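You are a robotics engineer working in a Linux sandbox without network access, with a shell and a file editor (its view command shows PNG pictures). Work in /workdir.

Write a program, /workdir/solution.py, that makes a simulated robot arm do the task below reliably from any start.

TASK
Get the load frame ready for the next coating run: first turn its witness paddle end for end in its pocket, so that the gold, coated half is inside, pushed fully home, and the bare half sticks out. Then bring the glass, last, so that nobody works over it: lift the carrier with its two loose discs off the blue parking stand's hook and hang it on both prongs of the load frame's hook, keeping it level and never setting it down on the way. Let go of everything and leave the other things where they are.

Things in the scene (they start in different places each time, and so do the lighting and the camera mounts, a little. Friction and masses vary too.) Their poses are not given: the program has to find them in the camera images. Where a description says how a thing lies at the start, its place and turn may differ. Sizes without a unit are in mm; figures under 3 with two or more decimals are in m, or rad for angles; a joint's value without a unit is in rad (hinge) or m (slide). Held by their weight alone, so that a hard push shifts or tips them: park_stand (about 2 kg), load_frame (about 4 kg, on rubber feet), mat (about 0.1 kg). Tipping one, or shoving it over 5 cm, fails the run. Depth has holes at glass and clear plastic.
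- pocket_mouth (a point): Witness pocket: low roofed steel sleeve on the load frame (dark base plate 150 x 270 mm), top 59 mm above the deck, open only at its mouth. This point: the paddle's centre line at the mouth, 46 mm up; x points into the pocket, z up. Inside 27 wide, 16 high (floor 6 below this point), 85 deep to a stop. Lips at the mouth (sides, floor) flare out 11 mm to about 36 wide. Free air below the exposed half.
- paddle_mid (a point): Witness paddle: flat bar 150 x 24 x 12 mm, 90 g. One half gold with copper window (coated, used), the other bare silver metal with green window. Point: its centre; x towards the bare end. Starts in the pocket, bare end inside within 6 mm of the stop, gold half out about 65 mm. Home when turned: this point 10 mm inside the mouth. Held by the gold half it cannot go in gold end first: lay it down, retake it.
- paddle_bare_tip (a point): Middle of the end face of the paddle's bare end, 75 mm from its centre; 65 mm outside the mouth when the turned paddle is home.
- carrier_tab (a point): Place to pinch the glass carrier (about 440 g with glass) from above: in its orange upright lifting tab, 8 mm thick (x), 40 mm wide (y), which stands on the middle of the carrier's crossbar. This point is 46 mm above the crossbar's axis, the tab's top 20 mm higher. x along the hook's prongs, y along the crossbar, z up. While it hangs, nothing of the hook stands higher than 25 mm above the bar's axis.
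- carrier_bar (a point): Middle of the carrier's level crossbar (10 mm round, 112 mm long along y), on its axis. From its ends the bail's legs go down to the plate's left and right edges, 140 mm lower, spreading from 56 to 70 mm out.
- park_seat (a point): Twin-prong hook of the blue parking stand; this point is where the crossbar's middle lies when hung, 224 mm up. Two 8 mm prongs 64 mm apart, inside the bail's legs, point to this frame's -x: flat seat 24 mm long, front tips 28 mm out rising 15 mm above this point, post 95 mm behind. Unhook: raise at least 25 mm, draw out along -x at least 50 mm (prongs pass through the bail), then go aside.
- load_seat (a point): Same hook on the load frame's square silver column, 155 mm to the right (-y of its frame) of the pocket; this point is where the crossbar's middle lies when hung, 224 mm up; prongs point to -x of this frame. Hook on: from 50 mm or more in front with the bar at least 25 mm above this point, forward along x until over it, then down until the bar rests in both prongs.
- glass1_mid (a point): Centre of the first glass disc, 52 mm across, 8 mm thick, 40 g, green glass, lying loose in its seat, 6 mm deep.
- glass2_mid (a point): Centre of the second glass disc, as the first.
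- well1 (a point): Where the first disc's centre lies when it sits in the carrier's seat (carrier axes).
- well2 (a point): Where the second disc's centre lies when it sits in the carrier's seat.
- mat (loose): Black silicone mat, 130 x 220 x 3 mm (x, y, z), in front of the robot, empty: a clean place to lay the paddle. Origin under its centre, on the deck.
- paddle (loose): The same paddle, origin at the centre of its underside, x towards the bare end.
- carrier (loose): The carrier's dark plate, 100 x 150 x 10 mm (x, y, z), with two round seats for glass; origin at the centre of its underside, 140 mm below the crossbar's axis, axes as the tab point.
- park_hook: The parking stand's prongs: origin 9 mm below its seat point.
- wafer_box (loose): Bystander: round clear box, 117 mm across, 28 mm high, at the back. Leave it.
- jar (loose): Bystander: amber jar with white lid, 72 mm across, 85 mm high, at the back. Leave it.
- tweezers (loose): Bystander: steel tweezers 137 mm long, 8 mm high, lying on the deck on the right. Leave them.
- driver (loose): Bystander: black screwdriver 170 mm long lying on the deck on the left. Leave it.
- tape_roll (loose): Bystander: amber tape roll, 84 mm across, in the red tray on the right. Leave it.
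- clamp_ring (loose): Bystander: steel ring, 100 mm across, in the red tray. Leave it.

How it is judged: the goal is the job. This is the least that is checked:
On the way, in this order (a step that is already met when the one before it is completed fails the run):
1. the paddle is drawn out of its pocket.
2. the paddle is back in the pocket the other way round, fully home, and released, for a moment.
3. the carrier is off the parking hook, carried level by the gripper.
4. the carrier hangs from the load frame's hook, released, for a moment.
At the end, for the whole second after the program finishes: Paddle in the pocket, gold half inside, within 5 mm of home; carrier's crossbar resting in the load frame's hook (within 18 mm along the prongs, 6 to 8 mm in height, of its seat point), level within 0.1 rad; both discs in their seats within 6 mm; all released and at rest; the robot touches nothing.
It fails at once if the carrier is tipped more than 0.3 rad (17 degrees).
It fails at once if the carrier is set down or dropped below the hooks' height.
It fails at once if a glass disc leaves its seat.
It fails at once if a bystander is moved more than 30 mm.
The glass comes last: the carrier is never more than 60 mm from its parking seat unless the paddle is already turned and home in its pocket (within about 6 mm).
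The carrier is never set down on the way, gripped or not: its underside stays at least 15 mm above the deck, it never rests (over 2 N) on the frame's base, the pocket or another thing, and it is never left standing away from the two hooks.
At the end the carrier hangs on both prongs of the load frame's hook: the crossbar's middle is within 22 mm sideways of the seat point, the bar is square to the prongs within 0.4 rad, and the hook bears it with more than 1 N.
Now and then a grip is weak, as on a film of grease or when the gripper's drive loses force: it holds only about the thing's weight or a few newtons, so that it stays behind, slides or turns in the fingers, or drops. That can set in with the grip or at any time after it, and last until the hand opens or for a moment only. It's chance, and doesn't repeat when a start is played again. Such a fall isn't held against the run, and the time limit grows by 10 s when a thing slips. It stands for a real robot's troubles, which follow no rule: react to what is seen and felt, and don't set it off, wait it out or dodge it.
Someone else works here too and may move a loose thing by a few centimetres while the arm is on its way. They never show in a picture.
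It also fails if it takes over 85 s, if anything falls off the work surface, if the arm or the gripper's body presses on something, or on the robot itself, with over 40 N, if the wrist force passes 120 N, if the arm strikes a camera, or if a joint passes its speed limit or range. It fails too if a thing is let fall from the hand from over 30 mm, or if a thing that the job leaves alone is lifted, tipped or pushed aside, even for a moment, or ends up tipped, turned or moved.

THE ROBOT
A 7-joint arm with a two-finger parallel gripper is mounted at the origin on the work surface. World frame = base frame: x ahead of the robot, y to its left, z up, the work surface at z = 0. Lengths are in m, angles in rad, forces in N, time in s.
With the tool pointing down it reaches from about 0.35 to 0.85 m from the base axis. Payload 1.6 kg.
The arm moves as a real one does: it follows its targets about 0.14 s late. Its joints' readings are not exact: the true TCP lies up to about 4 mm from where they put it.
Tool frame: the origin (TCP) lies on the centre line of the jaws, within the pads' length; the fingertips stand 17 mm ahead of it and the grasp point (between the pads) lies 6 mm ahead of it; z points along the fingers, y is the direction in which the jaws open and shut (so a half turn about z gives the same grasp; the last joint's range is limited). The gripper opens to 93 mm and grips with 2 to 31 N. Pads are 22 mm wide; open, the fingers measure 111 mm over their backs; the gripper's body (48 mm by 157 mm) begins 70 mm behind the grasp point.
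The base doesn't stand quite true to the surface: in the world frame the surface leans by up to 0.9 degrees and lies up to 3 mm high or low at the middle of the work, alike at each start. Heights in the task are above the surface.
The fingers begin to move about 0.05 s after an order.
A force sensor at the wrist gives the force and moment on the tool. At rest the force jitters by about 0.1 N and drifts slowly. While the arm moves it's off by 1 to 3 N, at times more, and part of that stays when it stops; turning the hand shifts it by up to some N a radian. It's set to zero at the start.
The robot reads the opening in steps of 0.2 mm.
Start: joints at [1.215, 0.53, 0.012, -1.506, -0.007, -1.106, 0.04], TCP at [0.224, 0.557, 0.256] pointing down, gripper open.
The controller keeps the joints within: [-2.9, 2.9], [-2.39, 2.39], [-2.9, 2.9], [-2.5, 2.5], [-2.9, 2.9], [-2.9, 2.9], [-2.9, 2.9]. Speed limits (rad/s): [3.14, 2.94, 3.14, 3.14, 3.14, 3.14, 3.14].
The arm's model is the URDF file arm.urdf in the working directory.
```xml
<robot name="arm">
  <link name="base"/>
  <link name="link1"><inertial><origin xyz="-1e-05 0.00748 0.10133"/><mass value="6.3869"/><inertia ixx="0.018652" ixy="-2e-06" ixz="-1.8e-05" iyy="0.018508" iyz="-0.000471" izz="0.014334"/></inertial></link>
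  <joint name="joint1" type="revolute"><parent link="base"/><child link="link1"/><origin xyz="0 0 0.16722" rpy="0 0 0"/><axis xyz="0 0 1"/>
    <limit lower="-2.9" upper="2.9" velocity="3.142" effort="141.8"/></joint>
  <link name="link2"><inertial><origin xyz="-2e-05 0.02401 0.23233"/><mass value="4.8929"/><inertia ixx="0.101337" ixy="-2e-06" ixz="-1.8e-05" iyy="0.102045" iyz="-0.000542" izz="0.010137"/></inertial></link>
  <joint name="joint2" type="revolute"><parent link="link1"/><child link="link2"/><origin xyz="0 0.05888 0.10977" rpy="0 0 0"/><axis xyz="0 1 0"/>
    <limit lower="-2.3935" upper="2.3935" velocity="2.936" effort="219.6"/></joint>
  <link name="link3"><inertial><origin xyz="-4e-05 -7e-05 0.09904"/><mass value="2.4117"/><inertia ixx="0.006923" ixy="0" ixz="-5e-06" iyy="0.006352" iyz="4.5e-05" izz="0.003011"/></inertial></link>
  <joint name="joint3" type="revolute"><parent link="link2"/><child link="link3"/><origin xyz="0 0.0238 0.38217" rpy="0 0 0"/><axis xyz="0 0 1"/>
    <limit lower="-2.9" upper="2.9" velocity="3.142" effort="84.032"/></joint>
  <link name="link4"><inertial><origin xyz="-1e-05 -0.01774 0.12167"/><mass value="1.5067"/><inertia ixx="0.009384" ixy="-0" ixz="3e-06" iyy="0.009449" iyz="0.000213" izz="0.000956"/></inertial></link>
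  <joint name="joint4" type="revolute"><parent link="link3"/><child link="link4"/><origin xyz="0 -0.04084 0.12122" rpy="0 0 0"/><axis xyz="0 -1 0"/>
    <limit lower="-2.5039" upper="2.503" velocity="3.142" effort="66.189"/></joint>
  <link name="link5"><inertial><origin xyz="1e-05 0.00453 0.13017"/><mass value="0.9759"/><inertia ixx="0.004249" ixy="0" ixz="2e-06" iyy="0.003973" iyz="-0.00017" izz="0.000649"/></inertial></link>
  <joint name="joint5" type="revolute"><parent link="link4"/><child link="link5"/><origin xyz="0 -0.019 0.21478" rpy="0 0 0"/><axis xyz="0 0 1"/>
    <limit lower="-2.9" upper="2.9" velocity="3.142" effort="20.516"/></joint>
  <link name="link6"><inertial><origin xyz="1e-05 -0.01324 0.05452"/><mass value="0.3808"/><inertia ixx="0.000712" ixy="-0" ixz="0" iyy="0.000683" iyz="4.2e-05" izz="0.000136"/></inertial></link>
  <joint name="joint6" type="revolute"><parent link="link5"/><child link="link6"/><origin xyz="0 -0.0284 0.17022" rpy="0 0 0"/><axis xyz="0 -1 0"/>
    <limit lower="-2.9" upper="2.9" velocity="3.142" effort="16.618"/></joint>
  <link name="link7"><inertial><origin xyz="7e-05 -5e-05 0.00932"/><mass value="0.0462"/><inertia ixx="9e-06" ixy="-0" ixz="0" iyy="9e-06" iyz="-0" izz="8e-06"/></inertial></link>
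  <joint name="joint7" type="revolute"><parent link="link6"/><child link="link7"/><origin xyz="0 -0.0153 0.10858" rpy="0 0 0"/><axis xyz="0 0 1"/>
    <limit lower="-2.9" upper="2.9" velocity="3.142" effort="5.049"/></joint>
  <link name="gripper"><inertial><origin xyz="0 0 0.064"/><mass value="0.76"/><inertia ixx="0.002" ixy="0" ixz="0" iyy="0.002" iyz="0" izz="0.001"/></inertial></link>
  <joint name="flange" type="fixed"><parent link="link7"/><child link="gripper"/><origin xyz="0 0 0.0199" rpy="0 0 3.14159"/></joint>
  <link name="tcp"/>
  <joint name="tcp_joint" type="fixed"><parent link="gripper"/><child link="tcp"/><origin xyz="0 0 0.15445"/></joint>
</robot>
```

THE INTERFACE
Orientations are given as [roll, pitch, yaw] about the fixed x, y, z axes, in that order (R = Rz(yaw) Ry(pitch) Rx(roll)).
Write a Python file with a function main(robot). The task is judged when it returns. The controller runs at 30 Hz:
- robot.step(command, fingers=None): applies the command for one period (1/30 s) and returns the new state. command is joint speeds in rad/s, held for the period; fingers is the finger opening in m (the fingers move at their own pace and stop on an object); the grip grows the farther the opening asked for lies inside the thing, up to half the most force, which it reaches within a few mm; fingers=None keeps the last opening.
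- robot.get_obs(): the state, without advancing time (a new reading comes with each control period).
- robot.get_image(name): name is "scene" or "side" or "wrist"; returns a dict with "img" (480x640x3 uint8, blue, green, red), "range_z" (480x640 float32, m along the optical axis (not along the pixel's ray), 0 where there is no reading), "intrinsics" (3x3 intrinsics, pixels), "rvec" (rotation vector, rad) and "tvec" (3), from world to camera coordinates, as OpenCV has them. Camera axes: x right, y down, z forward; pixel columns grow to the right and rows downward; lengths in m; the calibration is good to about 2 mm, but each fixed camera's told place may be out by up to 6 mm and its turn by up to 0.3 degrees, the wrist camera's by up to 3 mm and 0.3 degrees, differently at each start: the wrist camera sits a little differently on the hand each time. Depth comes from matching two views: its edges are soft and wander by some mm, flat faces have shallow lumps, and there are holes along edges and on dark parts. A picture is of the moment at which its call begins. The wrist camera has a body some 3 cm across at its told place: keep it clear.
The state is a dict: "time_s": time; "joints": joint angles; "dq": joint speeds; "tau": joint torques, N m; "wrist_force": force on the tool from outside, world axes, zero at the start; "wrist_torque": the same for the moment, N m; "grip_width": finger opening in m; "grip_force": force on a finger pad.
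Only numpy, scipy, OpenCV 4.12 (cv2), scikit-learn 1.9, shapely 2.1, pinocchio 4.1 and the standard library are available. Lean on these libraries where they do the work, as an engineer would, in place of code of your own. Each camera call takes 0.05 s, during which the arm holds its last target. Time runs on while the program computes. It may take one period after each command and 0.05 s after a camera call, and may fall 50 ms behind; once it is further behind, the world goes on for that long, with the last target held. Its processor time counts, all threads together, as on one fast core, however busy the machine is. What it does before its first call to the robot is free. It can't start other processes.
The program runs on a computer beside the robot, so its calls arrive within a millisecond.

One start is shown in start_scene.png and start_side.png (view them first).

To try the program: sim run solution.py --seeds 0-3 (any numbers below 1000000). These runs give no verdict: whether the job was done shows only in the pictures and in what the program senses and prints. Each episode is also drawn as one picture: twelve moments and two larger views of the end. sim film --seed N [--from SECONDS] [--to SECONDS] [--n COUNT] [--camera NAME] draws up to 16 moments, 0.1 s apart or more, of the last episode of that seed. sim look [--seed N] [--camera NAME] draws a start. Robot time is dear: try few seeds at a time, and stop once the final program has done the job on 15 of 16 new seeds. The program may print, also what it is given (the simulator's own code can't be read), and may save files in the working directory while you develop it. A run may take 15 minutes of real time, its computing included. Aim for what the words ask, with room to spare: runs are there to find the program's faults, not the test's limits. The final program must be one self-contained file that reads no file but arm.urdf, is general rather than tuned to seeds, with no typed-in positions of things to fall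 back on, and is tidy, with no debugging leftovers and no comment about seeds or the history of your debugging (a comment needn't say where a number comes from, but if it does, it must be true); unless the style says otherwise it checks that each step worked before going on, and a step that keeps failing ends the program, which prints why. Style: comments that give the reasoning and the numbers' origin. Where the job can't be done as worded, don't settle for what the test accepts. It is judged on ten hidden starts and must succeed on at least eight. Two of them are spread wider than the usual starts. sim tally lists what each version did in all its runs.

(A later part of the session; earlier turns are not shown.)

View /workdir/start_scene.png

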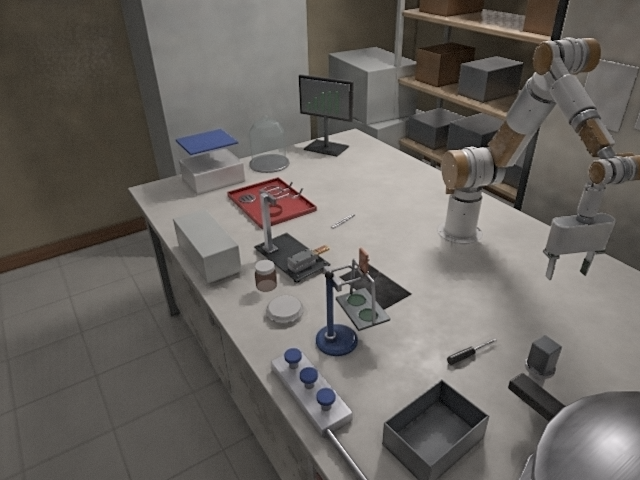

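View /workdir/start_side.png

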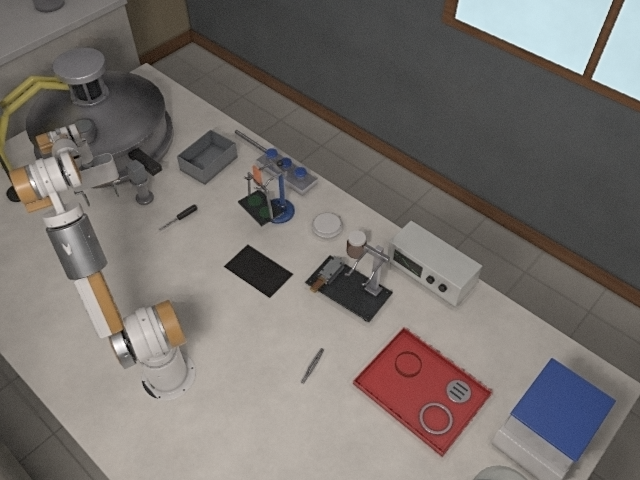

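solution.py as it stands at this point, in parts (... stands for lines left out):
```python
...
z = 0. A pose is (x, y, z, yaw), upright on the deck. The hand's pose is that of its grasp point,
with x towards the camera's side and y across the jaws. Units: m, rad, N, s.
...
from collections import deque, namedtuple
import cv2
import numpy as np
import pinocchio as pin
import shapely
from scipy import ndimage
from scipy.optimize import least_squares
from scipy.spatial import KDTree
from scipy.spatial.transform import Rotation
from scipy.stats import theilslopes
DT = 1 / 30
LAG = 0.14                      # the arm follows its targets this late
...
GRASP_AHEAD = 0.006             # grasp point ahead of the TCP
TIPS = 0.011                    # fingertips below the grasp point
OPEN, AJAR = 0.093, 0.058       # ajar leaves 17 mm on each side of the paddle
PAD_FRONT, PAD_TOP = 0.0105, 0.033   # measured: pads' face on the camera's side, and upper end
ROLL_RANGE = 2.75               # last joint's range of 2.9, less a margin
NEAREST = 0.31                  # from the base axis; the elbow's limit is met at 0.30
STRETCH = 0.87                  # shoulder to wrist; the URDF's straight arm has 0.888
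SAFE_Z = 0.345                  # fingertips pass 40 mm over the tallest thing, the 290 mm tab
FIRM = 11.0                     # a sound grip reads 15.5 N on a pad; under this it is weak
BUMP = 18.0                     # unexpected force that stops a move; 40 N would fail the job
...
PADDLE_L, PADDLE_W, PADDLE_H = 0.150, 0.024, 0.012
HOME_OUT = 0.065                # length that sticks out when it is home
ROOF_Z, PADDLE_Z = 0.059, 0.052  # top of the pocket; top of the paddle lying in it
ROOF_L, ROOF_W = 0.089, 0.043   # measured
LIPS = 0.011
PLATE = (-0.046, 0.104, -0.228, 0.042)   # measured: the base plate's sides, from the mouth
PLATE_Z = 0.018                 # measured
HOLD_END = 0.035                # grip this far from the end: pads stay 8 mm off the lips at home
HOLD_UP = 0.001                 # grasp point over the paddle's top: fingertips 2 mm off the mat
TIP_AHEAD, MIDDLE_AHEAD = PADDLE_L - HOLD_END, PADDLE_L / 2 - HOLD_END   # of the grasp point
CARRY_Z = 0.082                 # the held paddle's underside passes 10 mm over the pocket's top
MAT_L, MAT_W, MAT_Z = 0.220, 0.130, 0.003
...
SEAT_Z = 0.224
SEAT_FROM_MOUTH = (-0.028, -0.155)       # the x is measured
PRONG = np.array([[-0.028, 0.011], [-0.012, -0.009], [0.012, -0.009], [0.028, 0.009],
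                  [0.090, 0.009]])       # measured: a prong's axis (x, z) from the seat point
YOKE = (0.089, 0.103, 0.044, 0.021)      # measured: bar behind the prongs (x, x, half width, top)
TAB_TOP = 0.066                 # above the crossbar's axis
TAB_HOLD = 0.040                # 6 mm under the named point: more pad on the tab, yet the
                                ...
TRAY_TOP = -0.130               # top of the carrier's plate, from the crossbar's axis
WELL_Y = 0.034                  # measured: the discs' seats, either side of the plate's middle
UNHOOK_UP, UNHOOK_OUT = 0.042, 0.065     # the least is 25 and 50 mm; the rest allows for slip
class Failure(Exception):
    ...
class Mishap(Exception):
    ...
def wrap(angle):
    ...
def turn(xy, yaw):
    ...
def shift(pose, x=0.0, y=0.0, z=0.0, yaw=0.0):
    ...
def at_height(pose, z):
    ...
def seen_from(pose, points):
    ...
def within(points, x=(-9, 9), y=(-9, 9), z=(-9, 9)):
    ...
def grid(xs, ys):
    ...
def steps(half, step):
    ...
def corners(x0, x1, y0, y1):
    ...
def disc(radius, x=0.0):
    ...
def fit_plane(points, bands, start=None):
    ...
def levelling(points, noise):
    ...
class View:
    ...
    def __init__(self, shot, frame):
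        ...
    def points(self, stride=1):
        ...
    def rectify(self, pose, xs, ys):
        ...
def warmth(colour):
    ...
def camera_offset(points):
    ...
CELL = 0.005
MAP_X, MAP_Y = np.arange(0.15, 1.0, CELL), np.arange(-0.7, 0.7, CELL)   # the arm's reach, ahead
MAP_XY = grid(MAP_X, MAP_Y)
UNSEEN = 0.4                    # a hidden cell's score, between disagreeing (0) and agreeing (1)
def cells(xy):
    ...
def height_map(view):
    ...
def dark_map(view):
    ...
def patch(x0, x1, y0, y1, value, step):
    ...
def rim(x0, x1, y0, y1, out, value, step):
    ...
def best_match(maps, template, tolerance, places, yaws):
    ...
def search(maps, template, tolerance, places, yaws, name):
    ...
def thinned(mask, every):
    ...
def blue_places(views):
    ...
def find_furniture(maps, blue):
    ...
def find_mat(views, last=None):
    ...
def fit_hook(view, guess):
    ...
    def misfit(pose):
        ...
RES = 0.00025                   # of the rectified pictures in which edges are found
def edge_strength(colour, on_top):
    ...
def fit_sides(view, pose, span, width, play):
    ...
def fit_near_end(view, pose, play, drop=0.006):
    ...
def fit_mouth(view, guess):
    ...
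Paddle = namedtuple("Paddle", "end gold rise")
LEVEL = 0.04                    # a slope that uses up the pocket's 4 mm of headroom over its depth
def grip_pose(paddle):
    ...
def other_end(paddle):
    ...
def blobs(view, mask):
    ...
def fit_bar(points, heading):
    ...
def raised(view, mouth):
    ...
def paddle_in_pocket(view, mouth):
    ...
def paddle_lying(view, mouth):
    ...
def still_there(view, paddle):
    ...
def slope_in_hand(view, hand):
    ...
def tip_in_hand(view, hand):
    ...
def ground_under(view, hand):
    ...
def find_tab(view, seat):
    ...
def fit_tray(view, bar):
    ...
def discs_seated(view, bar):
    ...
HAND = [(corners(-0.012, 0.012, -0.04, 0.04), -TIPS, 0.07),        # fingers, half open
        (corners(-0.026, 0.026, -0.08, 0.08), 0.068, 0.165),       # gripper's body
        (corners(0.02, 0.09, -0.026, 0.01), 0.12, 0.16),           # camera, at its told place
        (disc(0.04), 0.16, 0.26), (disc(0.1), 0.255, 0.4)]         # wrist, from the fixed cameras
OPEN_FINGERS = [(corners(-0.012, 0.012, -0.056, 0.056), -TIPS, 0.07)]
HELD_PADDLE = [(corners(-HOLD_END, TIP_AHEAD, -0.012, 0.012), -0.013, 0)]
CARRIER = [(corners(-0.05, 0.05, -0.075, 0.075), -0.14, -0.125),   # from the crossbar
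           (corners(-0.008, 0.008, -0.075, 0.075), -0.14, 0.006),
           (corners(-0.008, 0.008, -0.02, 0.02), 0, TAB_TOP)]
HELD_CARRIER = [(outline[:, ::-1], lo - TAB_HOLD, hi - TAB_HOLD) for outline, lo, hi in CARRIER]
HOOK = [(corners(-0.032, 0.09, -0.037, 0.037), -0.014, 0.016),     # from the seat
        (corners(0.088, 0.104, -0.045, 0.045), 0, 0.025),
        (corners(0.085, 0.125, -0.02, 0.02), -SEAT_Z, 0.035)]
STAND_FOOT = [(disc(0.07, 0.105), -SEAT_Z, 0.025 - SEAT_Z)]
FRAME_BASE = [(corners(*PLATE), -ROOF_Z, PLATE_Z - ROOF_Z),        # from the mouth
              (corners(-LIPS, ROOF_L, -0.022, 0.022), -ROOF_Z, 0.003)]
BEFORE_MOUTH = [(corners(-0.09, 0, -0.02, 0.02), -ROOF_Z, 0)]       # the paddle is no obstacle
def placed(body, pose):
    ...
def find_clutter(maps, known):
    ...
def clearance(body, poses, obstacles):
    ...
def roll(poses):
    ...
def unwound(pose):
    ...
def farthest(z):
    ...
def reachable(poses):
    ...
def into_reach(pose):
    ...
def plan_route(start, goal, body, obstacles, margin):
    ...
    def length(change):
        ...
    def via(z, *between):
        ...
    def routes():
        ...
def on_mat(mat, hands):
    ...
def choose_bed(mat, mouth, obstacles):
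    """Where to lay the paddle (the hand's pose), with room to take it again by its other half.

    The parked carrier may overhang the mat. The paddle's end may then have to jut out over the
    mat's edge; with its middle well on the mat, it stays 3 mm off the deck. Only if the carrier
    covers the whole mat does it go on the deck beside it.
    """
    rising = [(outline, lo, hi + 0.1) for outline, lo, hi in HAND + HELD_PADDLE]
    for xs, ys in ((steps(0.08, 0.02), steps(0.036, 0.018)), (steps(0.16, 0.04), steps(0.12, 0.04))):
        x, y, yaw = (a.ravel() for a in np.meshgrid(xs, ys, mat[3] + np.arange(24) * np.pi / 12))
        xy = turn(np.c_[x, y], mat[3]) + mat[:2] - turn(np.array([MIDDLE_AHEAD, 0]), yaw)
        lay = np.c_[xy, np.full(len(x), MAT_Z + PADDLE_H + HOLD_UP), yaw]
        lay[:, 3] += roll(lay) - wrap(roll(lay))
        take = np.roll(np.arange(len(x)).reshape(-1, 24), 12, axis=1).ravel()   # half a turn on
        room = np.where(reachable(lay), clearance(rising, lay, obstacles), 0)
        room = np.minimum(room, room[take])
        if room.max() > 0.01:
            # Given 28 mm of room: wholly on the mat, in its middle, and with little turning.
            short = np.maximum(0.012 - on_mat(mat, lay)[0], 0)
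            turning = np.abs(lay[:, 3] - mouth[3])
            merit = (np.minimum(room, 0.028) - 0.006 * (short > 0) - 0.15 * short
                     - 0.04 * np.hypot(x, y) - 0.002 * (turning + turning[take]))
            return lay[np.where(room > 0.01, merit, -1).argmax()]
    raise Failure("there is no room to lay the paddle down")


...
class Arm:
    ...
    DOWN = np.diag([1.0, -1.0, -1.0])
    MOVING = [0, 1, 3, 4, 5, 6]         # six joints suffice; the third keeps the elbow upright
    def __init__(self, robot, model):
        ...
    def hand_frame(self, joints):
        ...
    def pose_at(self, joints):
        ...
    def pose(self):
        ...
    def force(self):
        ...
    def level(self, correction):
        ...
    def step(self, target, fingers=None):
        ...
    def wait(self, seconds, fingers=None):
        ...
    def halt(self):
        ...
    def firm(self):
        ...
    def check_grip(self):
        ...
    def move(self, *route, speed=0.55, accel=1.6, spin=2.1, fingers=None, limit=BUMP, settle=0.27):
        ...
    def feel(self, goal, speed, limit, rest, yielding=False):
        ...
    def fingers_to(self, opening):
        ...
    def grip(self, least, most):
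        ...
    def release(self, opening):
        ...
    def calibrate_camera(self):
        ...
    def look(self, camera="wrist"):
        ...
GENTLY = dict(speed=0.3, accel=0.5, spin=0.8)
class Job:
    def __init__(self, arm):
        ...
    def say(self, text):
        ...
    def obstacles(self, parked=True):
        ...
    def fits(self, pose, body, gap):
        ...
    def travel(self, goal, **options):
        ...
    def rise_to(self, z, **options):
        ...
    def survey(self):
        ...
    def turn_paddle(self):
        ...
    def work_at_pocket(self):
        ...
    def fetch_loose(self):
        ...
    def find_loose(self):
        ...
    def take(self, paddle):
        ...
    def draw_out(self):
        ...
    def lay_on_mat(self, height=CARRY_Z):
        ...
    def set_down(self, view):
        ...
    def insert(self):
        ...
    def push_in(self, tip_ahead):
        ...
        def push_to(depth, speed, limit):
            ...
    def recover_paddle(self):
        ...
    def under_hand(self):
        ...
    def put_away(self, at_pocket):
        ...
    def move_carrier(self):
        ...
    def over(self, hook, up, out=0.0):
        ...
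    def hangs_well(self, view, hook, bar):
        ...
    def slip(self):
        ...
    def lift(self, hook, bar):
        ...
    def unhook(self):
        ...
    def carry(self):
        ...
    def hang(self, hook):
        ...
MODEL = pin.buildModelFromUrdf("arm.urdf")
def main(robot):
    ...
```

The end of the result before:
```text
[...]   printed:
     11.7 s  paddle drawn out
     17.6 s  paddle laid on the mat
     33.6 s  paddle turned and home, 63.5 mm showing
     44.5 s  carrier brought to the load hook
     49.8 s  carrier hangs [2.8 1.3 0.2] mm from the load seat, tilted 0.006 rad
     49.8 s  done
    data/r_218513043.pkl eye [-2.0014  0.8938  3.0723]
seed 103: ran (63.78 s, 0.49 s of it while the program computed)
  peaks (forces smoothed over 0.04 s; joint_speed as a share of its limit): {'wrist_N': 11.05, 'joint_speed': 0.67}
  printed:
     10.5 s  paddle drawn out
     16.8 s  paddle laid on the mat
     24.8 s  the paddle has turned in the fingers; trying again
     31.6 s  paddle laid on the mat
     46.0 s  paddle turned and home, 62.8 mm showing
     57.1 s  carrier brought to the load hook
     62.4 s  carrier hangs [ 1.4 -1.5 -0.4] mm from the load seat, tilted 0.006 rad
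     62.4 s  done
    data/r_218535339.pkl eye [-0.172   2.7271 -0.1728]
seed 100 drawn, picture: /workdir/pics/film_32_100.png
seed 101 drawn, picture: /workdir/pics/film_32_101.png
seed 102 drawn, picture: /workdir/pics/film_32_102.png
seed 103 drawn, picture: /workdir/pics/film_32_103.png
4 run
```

```bash
cd /workdir; python3 - <<'E'
exec(open('dev/L.py').read())
D=load(218535339);sheet(D,14,40);trace(D,21,25,3)
for s in D['shots']:
    if 24<s['obs']['time_s']<25.5: print(slope_in_hand(*view(s)))
print();trace(load(218521061),8.2,9.6,2)
E
```

View /workdir/pics/a.png

View /workdir/pics/film_32_103.png

```text
21.05 [401.6   1.4  46.8] 0.662 lead [ 0.  -0.5  0.2] F [-0.3 -0.1 -0.2] M [ 0.004  0.002 -0.003] w 93.0 g 0.0
21.20 [403.    1.5  48.3] 0.663 lead [-1.1  0.3 -1.4] F [-0.1 -0.2  0. ] M [ 0.007  0.012 -0.006] w 93.0 g 0.0
21.30 [403.    1.3  48.3] 0.662 lead [-1.   0.4 -1.6] F [-0.2 -0.3 -0. ] M [ 0.006  0.01  -0.009] w 93.0 g 0.0
21.40 [403.1   1.2  47.5] 0.663 lead [-1.   0.5 -2.6] F [-0.4 -0.3 -0.3] M [ 0.001  0.022 -0.007] w 93.0 g 0.0
21.50 [403.    1.1  45.3] 0.662 lead [-0.9  0.6 -4.1] F [-0.2 -0.1 -0.1] M [ 0.     0.015 -0.005] w 93.0 g 0.0
21.60 [402.6   1.1  41.3] 0.662 lead [-0.6  0.4 -5.2] F [-0.4 -0.2  0.1] M [-0.003  0.011 -0.007] w 93.0 g 0.0
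21.70 [402.2   1.   35.7] 0.662 lead [-0.2  0.2 -5.6] F [-0.2 -0.2 -0.3] M [ 0.005  0.011 -0.009] w 93.0 g 0.0
21.80 [401.9   1.   29.6] 0.662 lead [ 0.1  0.  -5.1] F [ 0.2  0.1 -0.1] M [0.    0.016 0.001] w 93.0 g 0.0
21.90 [401.6   1.   23.9] 0.662 lead [ 0.3 -0.1 -3.7] F [ 0.  -0.  -0.5] M [ 0.003  0.01  -0.006] w 93.0 g 0.0
22.00 [401.5   0.9  19.8] 0.662 lead [ 0.4 -0.2 -2. ] F [ 0.2  0.  -0.3] M [ 0.005  0.007 -0.006] w 93.0 g 0.0
22.10 [401.6   1.   17.5] 0.662 lead [ 0.3 -0.2 -0.5] F [-0.2  0.2 -0.2] M [-0.005  0.017 -0.002] w 93.0 g 0.0
22.20 [401.8   1.   17.1] 0.662 lead [ 0.1 -0.  -0.1] F [-0.3 -0.1  0.1] M [ 0.003  0.013 -0.004] w 93.0 g 0.0
22.30 [402.    1.   17.1] 0.662 lead [-0.   0.1 -0.1] F [-0.3 -0.1 -0. ] M [ 0.002  0.018 -0.006] w 93.0 g 0.0
22.40 [402.1   1.   17.1] 0.662 lead [-0.1  0.1 -0.1] F [-0.4 -0.2  0.2] M [ 0.006  0.011 -0.01 ] w 78.8 g 0.0
22.50 [402.1   1.   17.1] 0.662 lead [-0.1  0.1 -0.1] F [-0.3  0.1 -0.2] M [ 0.004  0.017 -0.01 ] w 50.7 g 0.0
22.60 [402.1   1.   17.1] 0.662 lead [-0.1  0.1 -0.1] F [-0.3  0.   0.4] M [-0.002  0.018 -0.023] w 23.9 g 15.5
22.70 [402.1   1.   17.1] 0.662 lead [-0.1  0.1 -0.1] F [-0.  -0.3  0.4] M [-0.027  0.017 -0.014] w 23.9 g 15.5
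22.80 [402.1   1.   17.1] 0.662 lead [-0.1  0.1  0.6] F [-0.2 -0.2  0.4] M [-0.027  0.015 -0.016] w 23.9 g 15.5
22.90 [401.2   0.9  18.1] 0.663 lead [ 0.7 -0.3  7.3] F [-0.1 -0.1 -1.5] M [-0.003  0.048 -0.014] w 23.9 g 15.5
23.00 [398.9   0.6  25.4] 0.662 lead [ 2.6 -1.5 16.5] F [-0.   0.6 -1.8] M [ 0.02   0.069 -0.003] w 23.9 g 15.5
23.10 [399.4   0.4  41.6] 0.661 lead [ 2.4 -1.1 19.9] F [-0.   0.4 -1.4] M [ 0.008  0.059 -0.004] w 23.9 g 15.5
23.20 [401.1   0.4  61.4] 0.661 lead [ 1.1  0.  14.9] F [-0.1  0.5 -1.3] M [ 0.     0.047 -0.01 ] w 23.9 g 15.5
23.30 [402.8   0.3  76.9] 0.660 lead [-0.2  1.1  4.9] F [-0.1 -0.4 -1.7] M [-0.015  0.159 -0.01 ] w 23.9 g 15.5
23.40 [403.1   0.5  82.9] 0.661 lead [-0.6  1.1 -0.9] F [-0.1 -0.6 -0.8] M [-0.007  0.042 -0.014] w 23.9 g 15.5
23.50 [401.9   0.4  82.2] 0.660 lead [-3.4 -1.1 -0.2] F [ 0.   0.4 -1.1] M [0.04  0.041 0.007] w 23.9 g 15.5
23.60 [399.5  -3.5  81. ] 0.644 lead [-11.3  -4.9   1. ] F [ 1.3  0.6 -1.5] M [ 0.037 -0.027 -0.006] w 23.9 g 15.5
23.70 [392.2 -15.4  80.4] 0.602 lead [-17.4  -9.    1.6] F [-0.3  0.5 -1.8] M [ 0.041 -0.001  0.004] w 23.9 g 15.5
23.80 [381.8 -33.5  80.7] 0.538 lead [-19.  -11.6   1.3] F [-0.2  1.2 -1.5] M [ 0.012  0.048 -0.009] w 23.9 g 15.5
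23.90 [370.6 -53.4  81. ] 0.467 lead [-15.2 -11.    1. ] F [-0.7 -0.4 -1.6] M [-0.02   0.083 -0.009] w 23.9 g 15.5
24.00 [361.3 -69.6  81.2] 0.409 lead [-7.9 -8.   0.8] F [-1.8 -1.2 -1.7] M [-0.031  0.109 -0.016] w 23.9 g 15.5
24.10 [356.7 -80.6  81.2] 0.365 lead [-1.2 -9.8  0.8] F [-0.  -0.4 -1.2] M [-0.009  0.072 -0.009] w 23.9 g 15.5
24.20 [358.  -91.2  81.6] 0.312 lead [  1.8 -16.3   0.4] F [ 0.1  1.1 -1.3] M [ 0.063  0.087 -0.002] w 23.9 g 15.5
24.30 [ 364.  -106.6   81.8] 0.235 lead [  2.8 -18.5   0.2] F [-0.6  0.6 -2.2] M [ 0.014  0.062 -0.01 ] w 23.9 g 15.5
24.40 [ 370.3 -123.4   81.5] 0.154 lead [  2.9 -13.4   0.5] F [-0.1 -1.1 -1.4] M [-0.054  0.057 -0.015] w 23.9 g 15.5
24.50 [ 374.4 -135.3   81.2] 0.098 lead [ 1.7 -4.8  0.8] F [-0.2 -0.8 -1.3] M [-0.08   0.042 -0.022] w 23.9 g 15.5
24.60 [ 375.6 -139.3   81.2] 0.077 lead [ 0.9 -0.7  0.8] F [-0.2 -0.7 -1.5] M [-0.038  0.058 -0.019] w 23.9 g 15.5
24.70 [ 375.4 -139.4   81.4] 0.074 lead [ 1.1 -0.6  0.6] F [-0.5 -0.4 -1.4] M [-0.003  0.069 -0.013] w 23.9 g 15.5
24.90 [ 376.2 -139.7   81.9] 0.073 lead [ 0.3 -0.3  0.1] F [-0.4 -0.1 -1.1] M [-0.012  0.06  -0.018] w 23.9 g 15.5
25.00 [ 376.1 -139.6   82.4] 0.073 lead [ 0.5 -0.3  5.2] F [-0.5 -0.2 -1.7] M [-0.015  0.053 -0.015] w 23.9 g 15.5
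-0.12419490408234832
-0.12095486736794801

8.26 [ 523.2 -200.2   55.8] 0.053 lead [ 0.1  0.1 -0.1] F [ 0.7 -0.1  0.2] M [0.003 0.022 0.008] w 58.0 g 0.0
8.32 [ 523.4 -200.2   55.8] 0.053 lead [-0.   0.1 -0.1] F [ 0.9 -0.2  0.2] M [-0.005  0.017  0.012] w 58.0 g 0.0
8.39 [ 523.4 -200.2   55.8] 0.053 lead [-0.1  0.1 -0.1] F [ 1.  -0.1 -0. ] M [0.007 0.016 0.011] w 56.8 g 0.0
8.46 [ 523.4 -200.2   55.8] 0.053 lead [-0.1  0.1 -0.1] F [ 0.7 -0.  -0. ] M [-0.002  0.015  0.006] w 43.8 g 0.0
8.53 [ 523.4 -200.2   55.8] 0.053 lead [-0.1  0.1 -0.1] F [ 0.7  0.  -0.1] M [-0.001  0.014  0.007] w 25.4 g 0.0
8.59 [ 523.4 -200.2   55.8] 0.053 lead [-0.1  0.1 -0.1] F [ 0.8 -0.3  0.3] M [-0.03   0.022  0.001] w 23.9 g 15.5
8.66 [ 523.4 -200.2   55.8] 0.053 lead [-0.1  0.1 -0.1] F [ 0.9 -0.4  0.2] M [-0.029  0.022  0.001] w 23.9 g 15.5
8.72 [ 523.4 -200.2   55.8] 0.053 lead [-0.1  0.1 -0.1] F [ 0.8 -0.2  0.3] M [-0.031  0.019 -0.001] w 23.9 g 15.5
8.79 [ 523.4 -200.2   55.8] 0.053 lead [-0.1  0.1  0.3] F [ 0.9 -0.5  0.1] M [-0.009  0.008  0.008] w 24.0 g 4.7
8.86 [ 523.4 -200.2   55.8] 0.053 lead [-0.1  0.1  0.5] F [ 0.9 -0.   0.1] M [-0.01   0.011  0.003] w 24.0 g 4.2
8.93 [ 523.4 -200.2   55.9] 0.053 lead [-0.1  0.1  0.4] F [ 0.8 -0.2  0.1] M [-0.     0.008  0.008] w 24.0 g 4.2
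8.99 [ 523.4 -200.2   56. ] 0.053 lead [-0.1  0.   0.3] F [ 1.  -0.1 -0.1] M [-0.009  0.009  0.01 ] w 24.0 g 4.2
9.06 [ 523.4 -200.1   56. ] 0.054 lead [-0.   0.   0.2] F [ 0.9 -0.2 -0.2] M [-0.005  0.008  0.007] w 24.0 g 4.2
9.12 [ 523.3 -200.1   56.1] 0.053 lead [-0.   0.   0.2] F [ 0.7 -0.1 -0.2] M [-0.012  0.005  0.007] w 24.0 g 4.2
9.19 [ 523.3 -200.1   56.2] 0.054 lead [-0.   0.   0.1] F [ 0.8 -0.2 -0.2] M [-0.013  0.003  0.013] w 24.0 g 4.2
9.26 [ 523.3 -200.1   56.2] 0.054 lead [-0.   0.   0.1] F [ 0.7 -0.3  0.3] M [-0.004  0.015  0.01 ] w 25.1 g 0.0
9.32 [ 523.3 -200.1   56.3] 0.054 lead [-0.  0.  0.] F [ 0.7  0.1 -0.1] M [-0.003  0.017  0.013] w 38.2 g 0.0
9.39 [ 523.3 -200.1   56.3] 0.054 lead [-0.  0. -0.] F [ 0.9 -0.   0. ] M [0.004 0.022 0.013] w 52.4 g 0.0
9.46 [ 523.3 -200.1   56.3] 0.054 lead [-0.  0. -0.] F [ 0.8 -0.1  0.2] M [0.001 0.024 0.015] w 56.6 g 0.0
9.53 [ 523.3 -200.1   56.3] 0.054 lead [-0.  0. -0.] F [ 0.9 -0.   0.2] M [0.004 0.017 0.008] w 57.7 g 0.0
9.59 [ 523.3 -200.1   56.3] 0.054 lead [ 0.  0. -0.] F [ 0.8 -0.3 -0.1] M [-0.005  0.015  0.016] w 57.9 g 0.0
```

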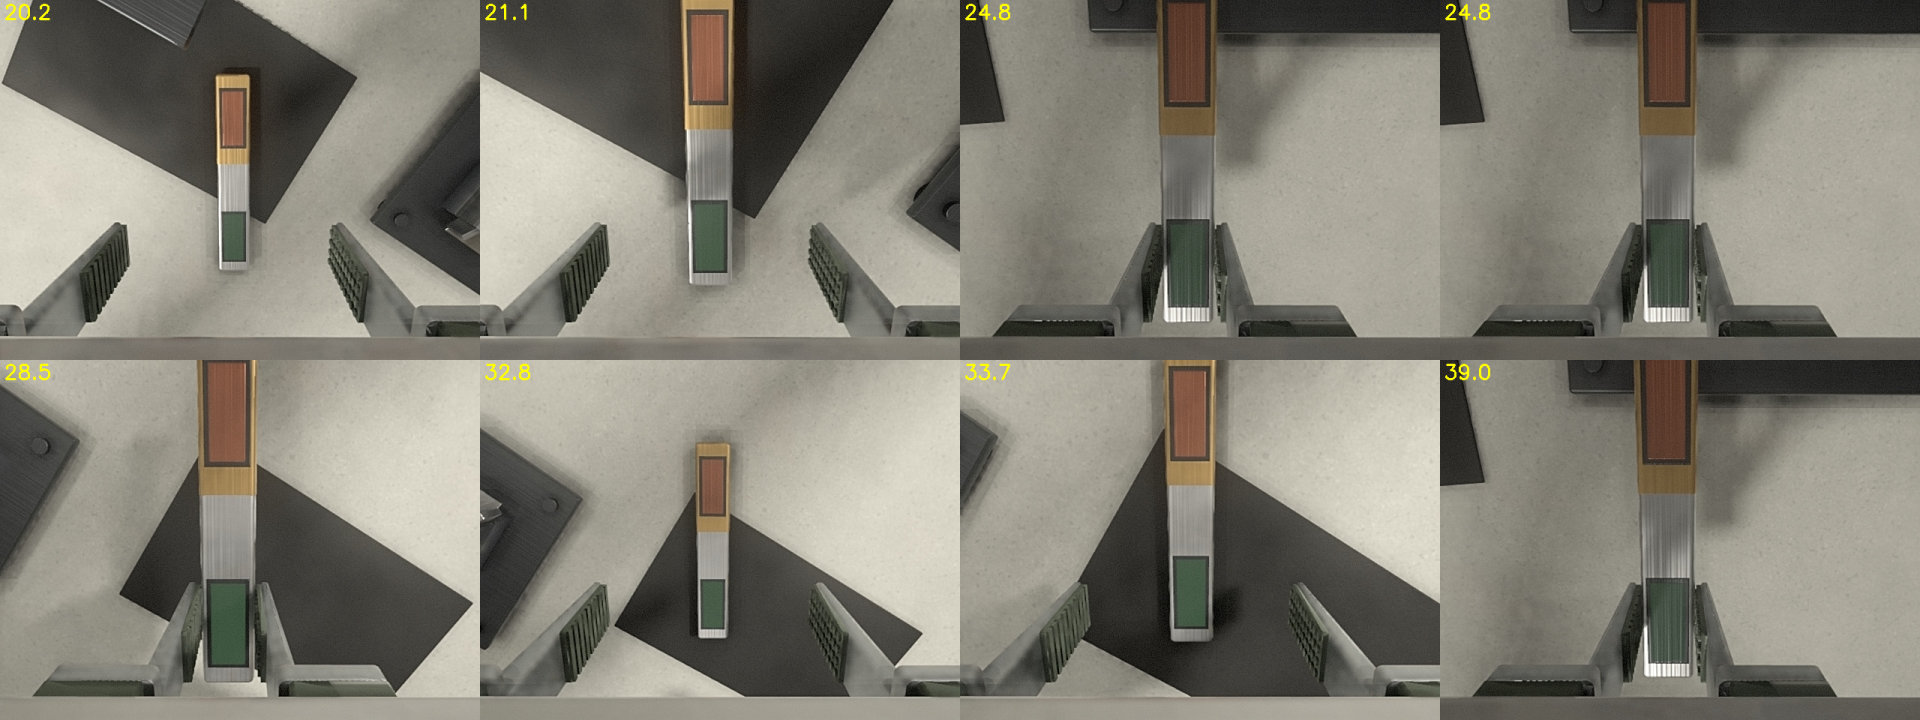

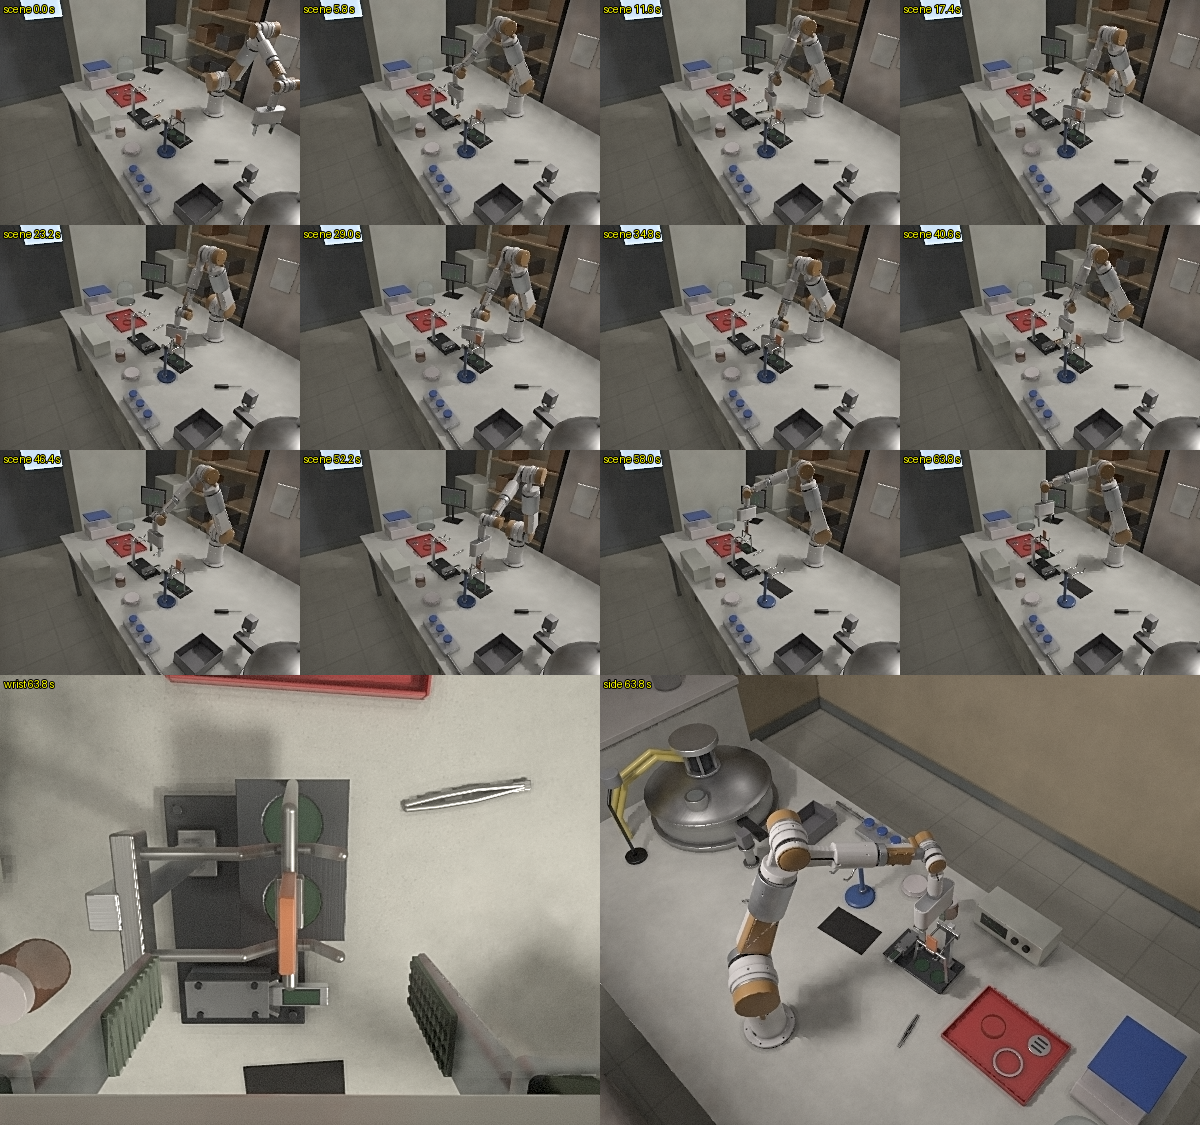

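```bash
cd /workdir; python3 - <<'E'
exec(open('dev/ed.py').read())
rep("- 0.04 * np.hypot(x, y) - 0.002 * (turning + turning[take]))","- 0.04 * np.hypot(x, y) - 0.0025 * turning - 0.0015 * turning[take])")
save()
E
cat > dev/fault.py <<'E'
# Test rig: loosen the fingers once, when a condition is met, until the program opens them.
st=dict(on=False,done=False,n=0)
def FAULT(tap,f):
    a=tap.job.arm;J=tap.job
    if not st['done'] and not st['on'] and a.held and WHEN(J,a,seen_from(J.mouth,a.pose)): st['on']=True;print('   INJECT at',a.state['time_s'])
    if st['on']:
        st['n']+=1
        if f is not None and f>0.03: st['on']=False;st['done']=True;return f
        if st['n']>STEPS: st['on']=False;st['done']=True;return 0.0
        return WIDTH
    return f
if PADDLE_ONLY: Job.move_carrier=lambda s:None
E
mk(){ cat solution.py dev/harness.py > dev/f_$1.py; echo "WHEN=lambda J,a,m:$2
WIDTH=$3;STEPS=$4;PADDLE_ONLY=${5:-1}" >> dev/f_$1.py; cat dev/fault.py >> dev/f_$1.py; }
declare -f mk > dev/mk.sh
mk A "J.gold_held and m[0]<-0.118" 0.026 5
mk B "J.gold_held and a.pose[2]>0.078 and abs(wrap(a.pose[3]-J.mouth[3]))>0.4" 0.026 5
mk C "not J.gold_held and a.pose[2]>0.078 and abs(wrap(a.pose[3]-J.mouth[3]))<0.15" 0.026 5
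mk D "not J.gold_held and abs(m[1])<0.01 and m[0]>-0.108 and m[2]<0 and a.pose[2]>0.045 and abs(wrap(a.pose[3]-J.mouth[3]))<0.05" 0.02385 999
i=104; for k in A B C D; do sim run dev/f_$k.py --seeds $i; i=$((i+1)); done
```

```text
seed 104: ran (46.33 s, 0.12 s of it while the program computed)
  peaks (forces smoothed over 0.04 s; joint_speed as a share of its limit): {'wrist_N': 7.84, 'joint_speed': 0.66}
  printed:
       INJECT at 10.5167
     11.0 s  the grip has gone weak; trying again
     11.4 s  the fingers have lost their hold
     13.5 s  the paddle is not in the pocket; trying again
     21.6 s  paddle laid on the mat
     28.1 s  the grip has gone weak; trying again
     31.2 s  paddle set down on the spot
     45.0 s  paddle turned and home, 62.8 mm showing
     45.0 s  done
    data/r_218665278.pkl eye [ 0.2857  0.4428 -1.0577]
seed 104 drawn, picture: /workdir/pics/film_33_104.png
1 run
seed 105: ran (32.57 s, 0.11 s of it while the program computed)
  peaks (forces smoothed over 0.04 s; joint_speed as a share of its limit): {'wrist_N': 8.28, 'joint_speed': 0.66}
  printed:
     12.0 s  paddle drawn out
       INJECT at 13.5083
     14.0 s  the grip has gone weak; trying again
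     14.5 s  the fingers have lost their hold
     31.2 s  paddle turned and home, 62.8 mm showing
     31.2 s  done
    data/r_218711621.pkl eye [-1.263   4.0077 -0.0348]
seed 105 drawn, picture: /workdir/pics/film_34_105.png
1 run
seed 106: ran (55.37 s, 0.15 s of it while the program computed)
  peaks (forces smoothed over 0.04 s; joint_speed as a share of its limit): {'wrist_N': 8.06, 'joint_speed': 0.67}
  printed:
     10.7 s  paddle drawn out
     16.0 s  paddle laid on the mat
       INJECT at 24.7417
     25.2 s  the grip has gone weak; trying again
     25.7 s  the fingers have lost their hold
     34.5 s  paddle laid on the mat
     38.7 s  the grip has gone weak; trying again
     40.9 s  paddle set down on the spot
     54.0 s  paddle turned and home, 63.1 mm showing
     54.0 s  done
    data/r_218795978.pkl eye [-1.1492  1.7859 -0.8291]
seed 106 drawn, picture: /workdir/pics/film_35_106.png
1 run
seed 107: ran (56.88 s, 0.22 s of it while the program computed)
  peaks (forces smoothed over 0.04 s; joint_speed as a share of its limit): {'wrist_N': 10.6, 'joint_speed': 0.67}
  printed:
     11.5 s  paddle drawn out
     16.5 s  paddle laid on the mat
     23.5 s  the grip has gone weak; trying again
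     26.3 s  paddle set down on the spot
       INJECT at 35.5417
     36.1 s  the grip has gone weak; trying again
     42.7 s  paddle laid on the mat
     55.5 s  paddle turned and home, 64.0 mm showing
     55.5 s  done
    data/r_218888106.pkl eye [-0.8182  2.097   1.2299]
seed 107 drawn, picture: /workdir/pics/film_36_107.png
1 run
```

```bash
cd /workdir; python3 - <<'E'
exec(open('dev/L.py').read())
ims=[]
for n,t,a,b in((218665278,28.1,11,32),(218795978,38.7,25,42),(218888106,23.5,35,45),(218711621,0,14,20)):
    D=load(n);print(n)
    if t: trace(D,t-.75,t+.9,3)
    D['shots']=[s for s in D['shots'] if a<s['obs']['time_s']<b and s['name']=='wrist'][:6];sheet(D,cols=6,sc=.5);ims.append(cv2.imread('pics/a.png'))
cv2.imwrite('pics/a.png',np.vstack(ims))
E
```

View /workdir/pics/a.png

```text
218665278
27.38 [455.4 -28.7  17. ] 1.837 lead [ 0.1  0.1 -0.1] F [0.2 0.1 0.1] M [ 0.006 -0.002  0.006] w 50.7 g 0.0
27.48 [455.4 -28.7  17. ] 1.836 lead [ 0.1  0.1 -0.1] F [ 0.5 -0.6 -0.1] M [-0.054 -0.026 -0.028] w 23.9 g 15.4
27.58 [455.4 -28.7  17. ] 1.836 lead [ 0.1  0.1 -0.1] F [ 0.6 -0.   0.4] M [ 0.018 -0.047 -0.009] w 23.9 g 15.4
27.68 [455.4 -28.7  17. ] 1.837 lead [0.1 0.1 0.6] F [-0.2 -0.4 -0.1] M [-0.057  0.03  -0.004] w 23.9 g 6.8
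27.78 [454.8 -28.7  18. ] 1.837 lead [-0.  -0.5  3.7] F [ 0.  -0.6 -0.5] M [-0.032 -0.005 -0.009] w 24.0 g 3.8
27.88 [455.  -28.8  21. ] 1.837 lead [ 0.1 -0.3  0.7] F [-0.1  0.4 -0.7] M [ 0.058 -0.002  0.017] w 23.9 g 3.8
27.98 [455.3 -28.8  22.2] 1.837 lead [ 0.1  0.  -0.5] F [ 0.3  0.4 -0.2] M [0.039 0.008 0.008] w 23.9 g 3.8
28.08 [455.3 -28.8  22.2] 1.837 lead [ 0.1 -0.  -0.5] F [-0.3 -0.2  0.5] M [-0.038  0.051  0.012] w 23.9 g 3.8
28.23 [455.2 -28.7  22. ] 1.837 lead [ 0.1 -0.  -0.3] F [-0.1 -0.1  0.4] M [-0.053  0.008  0.006] w 23.9 g 3.8
28.33 [455.2 -28.7  21.7] 1.837 lead [ 0.1 -0.1 -0.7] F [-0.  -0.3  0.4] M [-0.07   0.012  0.002] w 23.9 g 3.8
28.43 [455.1 -28.7  21.2] 1.837 lead [ 0.  -0.1 -0.3] F [ 0.2 -0.5  0.4] M [-0.087  0.007 -0.   ] w 23.9 g 3.8
28.53 [455.1 -28.7  20.9] 1.837 lead [ 0.  -0.2  0. ] F [ 0.3 -0.3  0.4] M [-0.088  0.005  0.   ] w 23.9 g 3.8
28.63 [455.1 -28.7  20.8] 1.837 lead [ 0.  -0.1  0.1] F [ 0.5 -0.4  0.4] M [-0.055 -0.003  0.001] w 23.9 g 3.8
28.73 [455.1 -28.7  20.8] 1.837 lead [ 0.  -0.1  0. ] F [ 0.4 -0.1  0.5] M [-0.025 -0.009  0.002] w 23.9 g 3.8
28.83 [455.1 -28.7  20.8] 1.837 lead [ 0.  -0.1 -0.1] F [0.4 0.2 0.4] M [ 0.035 -0.028  0.004] w 23.9 g 3.8
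28.93 [455.2 -28.7  20.8] 1.837 lead [ 0.  -0.1 -0.4] F [0.  0.5 0.5] M [ 0.116 -0.006  0.008] w 23.9 g 3.8
218795978
38.01 [489.4 100.6  18. ] -0.842 lead [ 0.  -0.1 -0.1] F [ 1.  -0.3  0.2] M [-0.011 -0.002  0.012] w 40.9 g 0.0
38.11 [489.4 100.6  18. ] -0.842 lead [ 0.  -0.1 -0.1] F [ 0.8 -0.1  0.7] M [-0.005  0.034 -0.   ] w 23.9 g 15.5
38.21 [489.4 100.6  18. ] -0.842 lead [ 0.  -0.1 -0.1] F [ 1.  -0.3  0.7] M [-0.021  0.021  0.001] w 23.9 g 15.5
38.31 [489.3 100.6  18. ] -0.842 lead [ 0.  -0.1  2.2] F [ 1.1 -0.4 -0.7] M [-0.015 -0.029  0.002] w 23.9 g 7.3
38.41 [488.8 100.4  20. ] -0.842 lead [0.2 0.5 2.8] F [ 0.8 -0.  -0.5] M [0.022 0.005 0.025] w 23.9 g 7.1
38.51 [489.3 100.5  22.7] -0.842 lead [-0.1  0.   0.1] F [ 0.5 -0.4 -0.8] M [-0.011  0.037  0.011] w 23.9 g 15.5
38.61 [489.3 100.5  23.2] -0.842 lead [-0.  -0.  -0.4] F [ 1.  -0.1 -0.8] M [-0.018  0.037  0.013] w 23.9 g 15.5
38.71 [489.2 100.5  23.2] -0.842 lead [ 0.   0.1 -0.4] F [ 1.  -0.3 -0.7] M [-0.012  0.038  0.011] w 23.9 g 15.5
38.86 [489.  100.5  22.9] -0.842 lead [ 0.1  0.2 -0.3] F [ 1.  -0.1 -0.9] M [-0.013  0.036  0.005] w 23.9 g 15.5
38.96 [488.9 100.4  22.6] -0.842 lead [ 0.2  0.4 -0.6] F [ 1.2 -0.5 -0.6] M [-0.009  0.043  0.006] w 23.9 g 15.5
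39.06 [488.8 100.4  22.1] -0.842 lead [ 0.3  0.4 -0.1] F [ 1.  -0.3 -0.9] M [-0.008  0.044  0.013] w 23.9 g 15.5
39.16 [488.9 100.5  21.9] -0.842 lead [0.2 0.3 0.1] F [ 1.  -0.3 -0.7] M [-0.007  0.043  0.006] w 23.9 g 15.5
39.26 [489.1 100.5  21.9] -0.842 lead [0.1 0.1 0.1] F [ 1.  -0.3 -0.6] M [-0.006  0.037  0.   ] w 23.9 g 15.5
39.36 [489.2 100.5  21.9] -0.842 lead [0.1 0.1 0. ] F [ 1.1  0.2 -0.6] M [-0.01   0.035  0.011] w 23.9 g 15.5
39.46 [489.2 100.6  21.9] -0.842 lead [ 0.1 -0.  -0.2] F [ 1. -0. -1.] M [-0.006  0.042  0.008] w 23.9 g 15.5
39.56 [489.3 100.6  21.8] -0.842 lead [ 0.  -0.1 -0.5] F [ 1.  -0.3 -0.8] M [-0.012  0.04   0.005] w 23.9 g 15.5
218888106
22.77 [459.7  80.9  27.2] 2.213 lead [-0.9 -2.2 17. ] F [-0.3 -1.2 -2.4] M [0.037 0.028 0.044] w 23.9 g 15.5
22.88 [459.7  80.9  43.8] 2.213 lead [-0.9 -2.2 19.8] F [ 0.2 -0.8 -1.2] M [0.032 0.031 0.044] w 23.9 g 15.5
22.98 [461.5  81.2  63.7] 2.212 lead [-0.1 -0.6 13.8] F [ 0.5 -0.8 -0.7] M [0.029 0.026 0.036] w 23.9 g 15.5
23.07 [462.9  81.5  78.4] 2.212 lead [0.5 0.7 3.5] F [ 0.2 -0.4  0.7] M [0.032 0.015 0.049] w 23.9 g 10.3
23.18 [463.1  81.6  83.2] 2.212 lead [ 0.6  0.9 -1.2] F [ 0.  -0.9 -0.2] M [ 0.023 -0.005  0.036] w 23.9 g 15.5
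23.27 [461.8  81.4  82. ] 2.212 lead [ 0.  -0.3 -0. ] F [ 0.3 -1.  -0.8] M [0.03  0.026 0.038] w 23.9 g 15.5
23.38 [461.2  81.2  80.8] 2.212 lead [-0.3 -0.9  1.2] F [-0.  -0.7 -0.8] M [0.023 0.036 0.041] w 23.9 g 15.5
23.48 [461.3  81.3  80.8] 2.212 lead [-0.2 -0.7  1.2] F [ 0.2 -0.9 -0.7] M [0.022 0.031 0.036] w 23.9 g 15.5
23.62 [461.6  81.4  81.1] 2.212 lead [-0.1 -0.4  0.8] F [ 0.1 -0.7 -0.7] M [0.023 0.033 0.038] w 23.9 g 15.5
23.73 [461.8  81.4  81.3] 2.212 lead [-0.  -0.3 -1.9] F [ 0.3 -0.5 -0.8] M [0.054 0.022 0.037] w 23.9 g 15.5
23.82 [463.5  81.9  79.6] 2.212 lead [ 0.6  1.4 -8.4] F [ 0.4 -0.8 -0. ] M [0.015 0.033 0.032] w 23.9 g 15.5
23.93 [464.1  82.1  71.6] 2.212 lead [  0.8   2.1 -13.7] F [ 0.9 -0.5 -0.1] M [0.019 0.029 0.042] w 23.9 g 15.5
24.02 [463.   81.9  57.6] 2.212 lead [  0.3   0.9 -14.5] F [-0.1 -0.9 -0.1] M [0.028 0.033 0.037] w 23.9 g 15.5
24.12 [461.8  81.6  42.2] 2.212 lead [ -0.2  -0.1 -11.3] F [ 0.2 -1.1 -0. ] M [0.017 0.035 0.047] w 23.9 g 15.5
24.23 [461.5  81.5  29.9] 2.212 lead [-0.3 -0.5 -5.7] F [-0.5 -0.7  0.5] M [0.    0.033 0.029] w 23.9 g 15.5
24.32 [461.2  81.5  23.3] 2.212 lead [-0.4 -0.7 -0.7] F [-0.6 -0.9  0.5] M [0.009 0.02  0.02 ] w 23.9 g 15.5
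218711621
```

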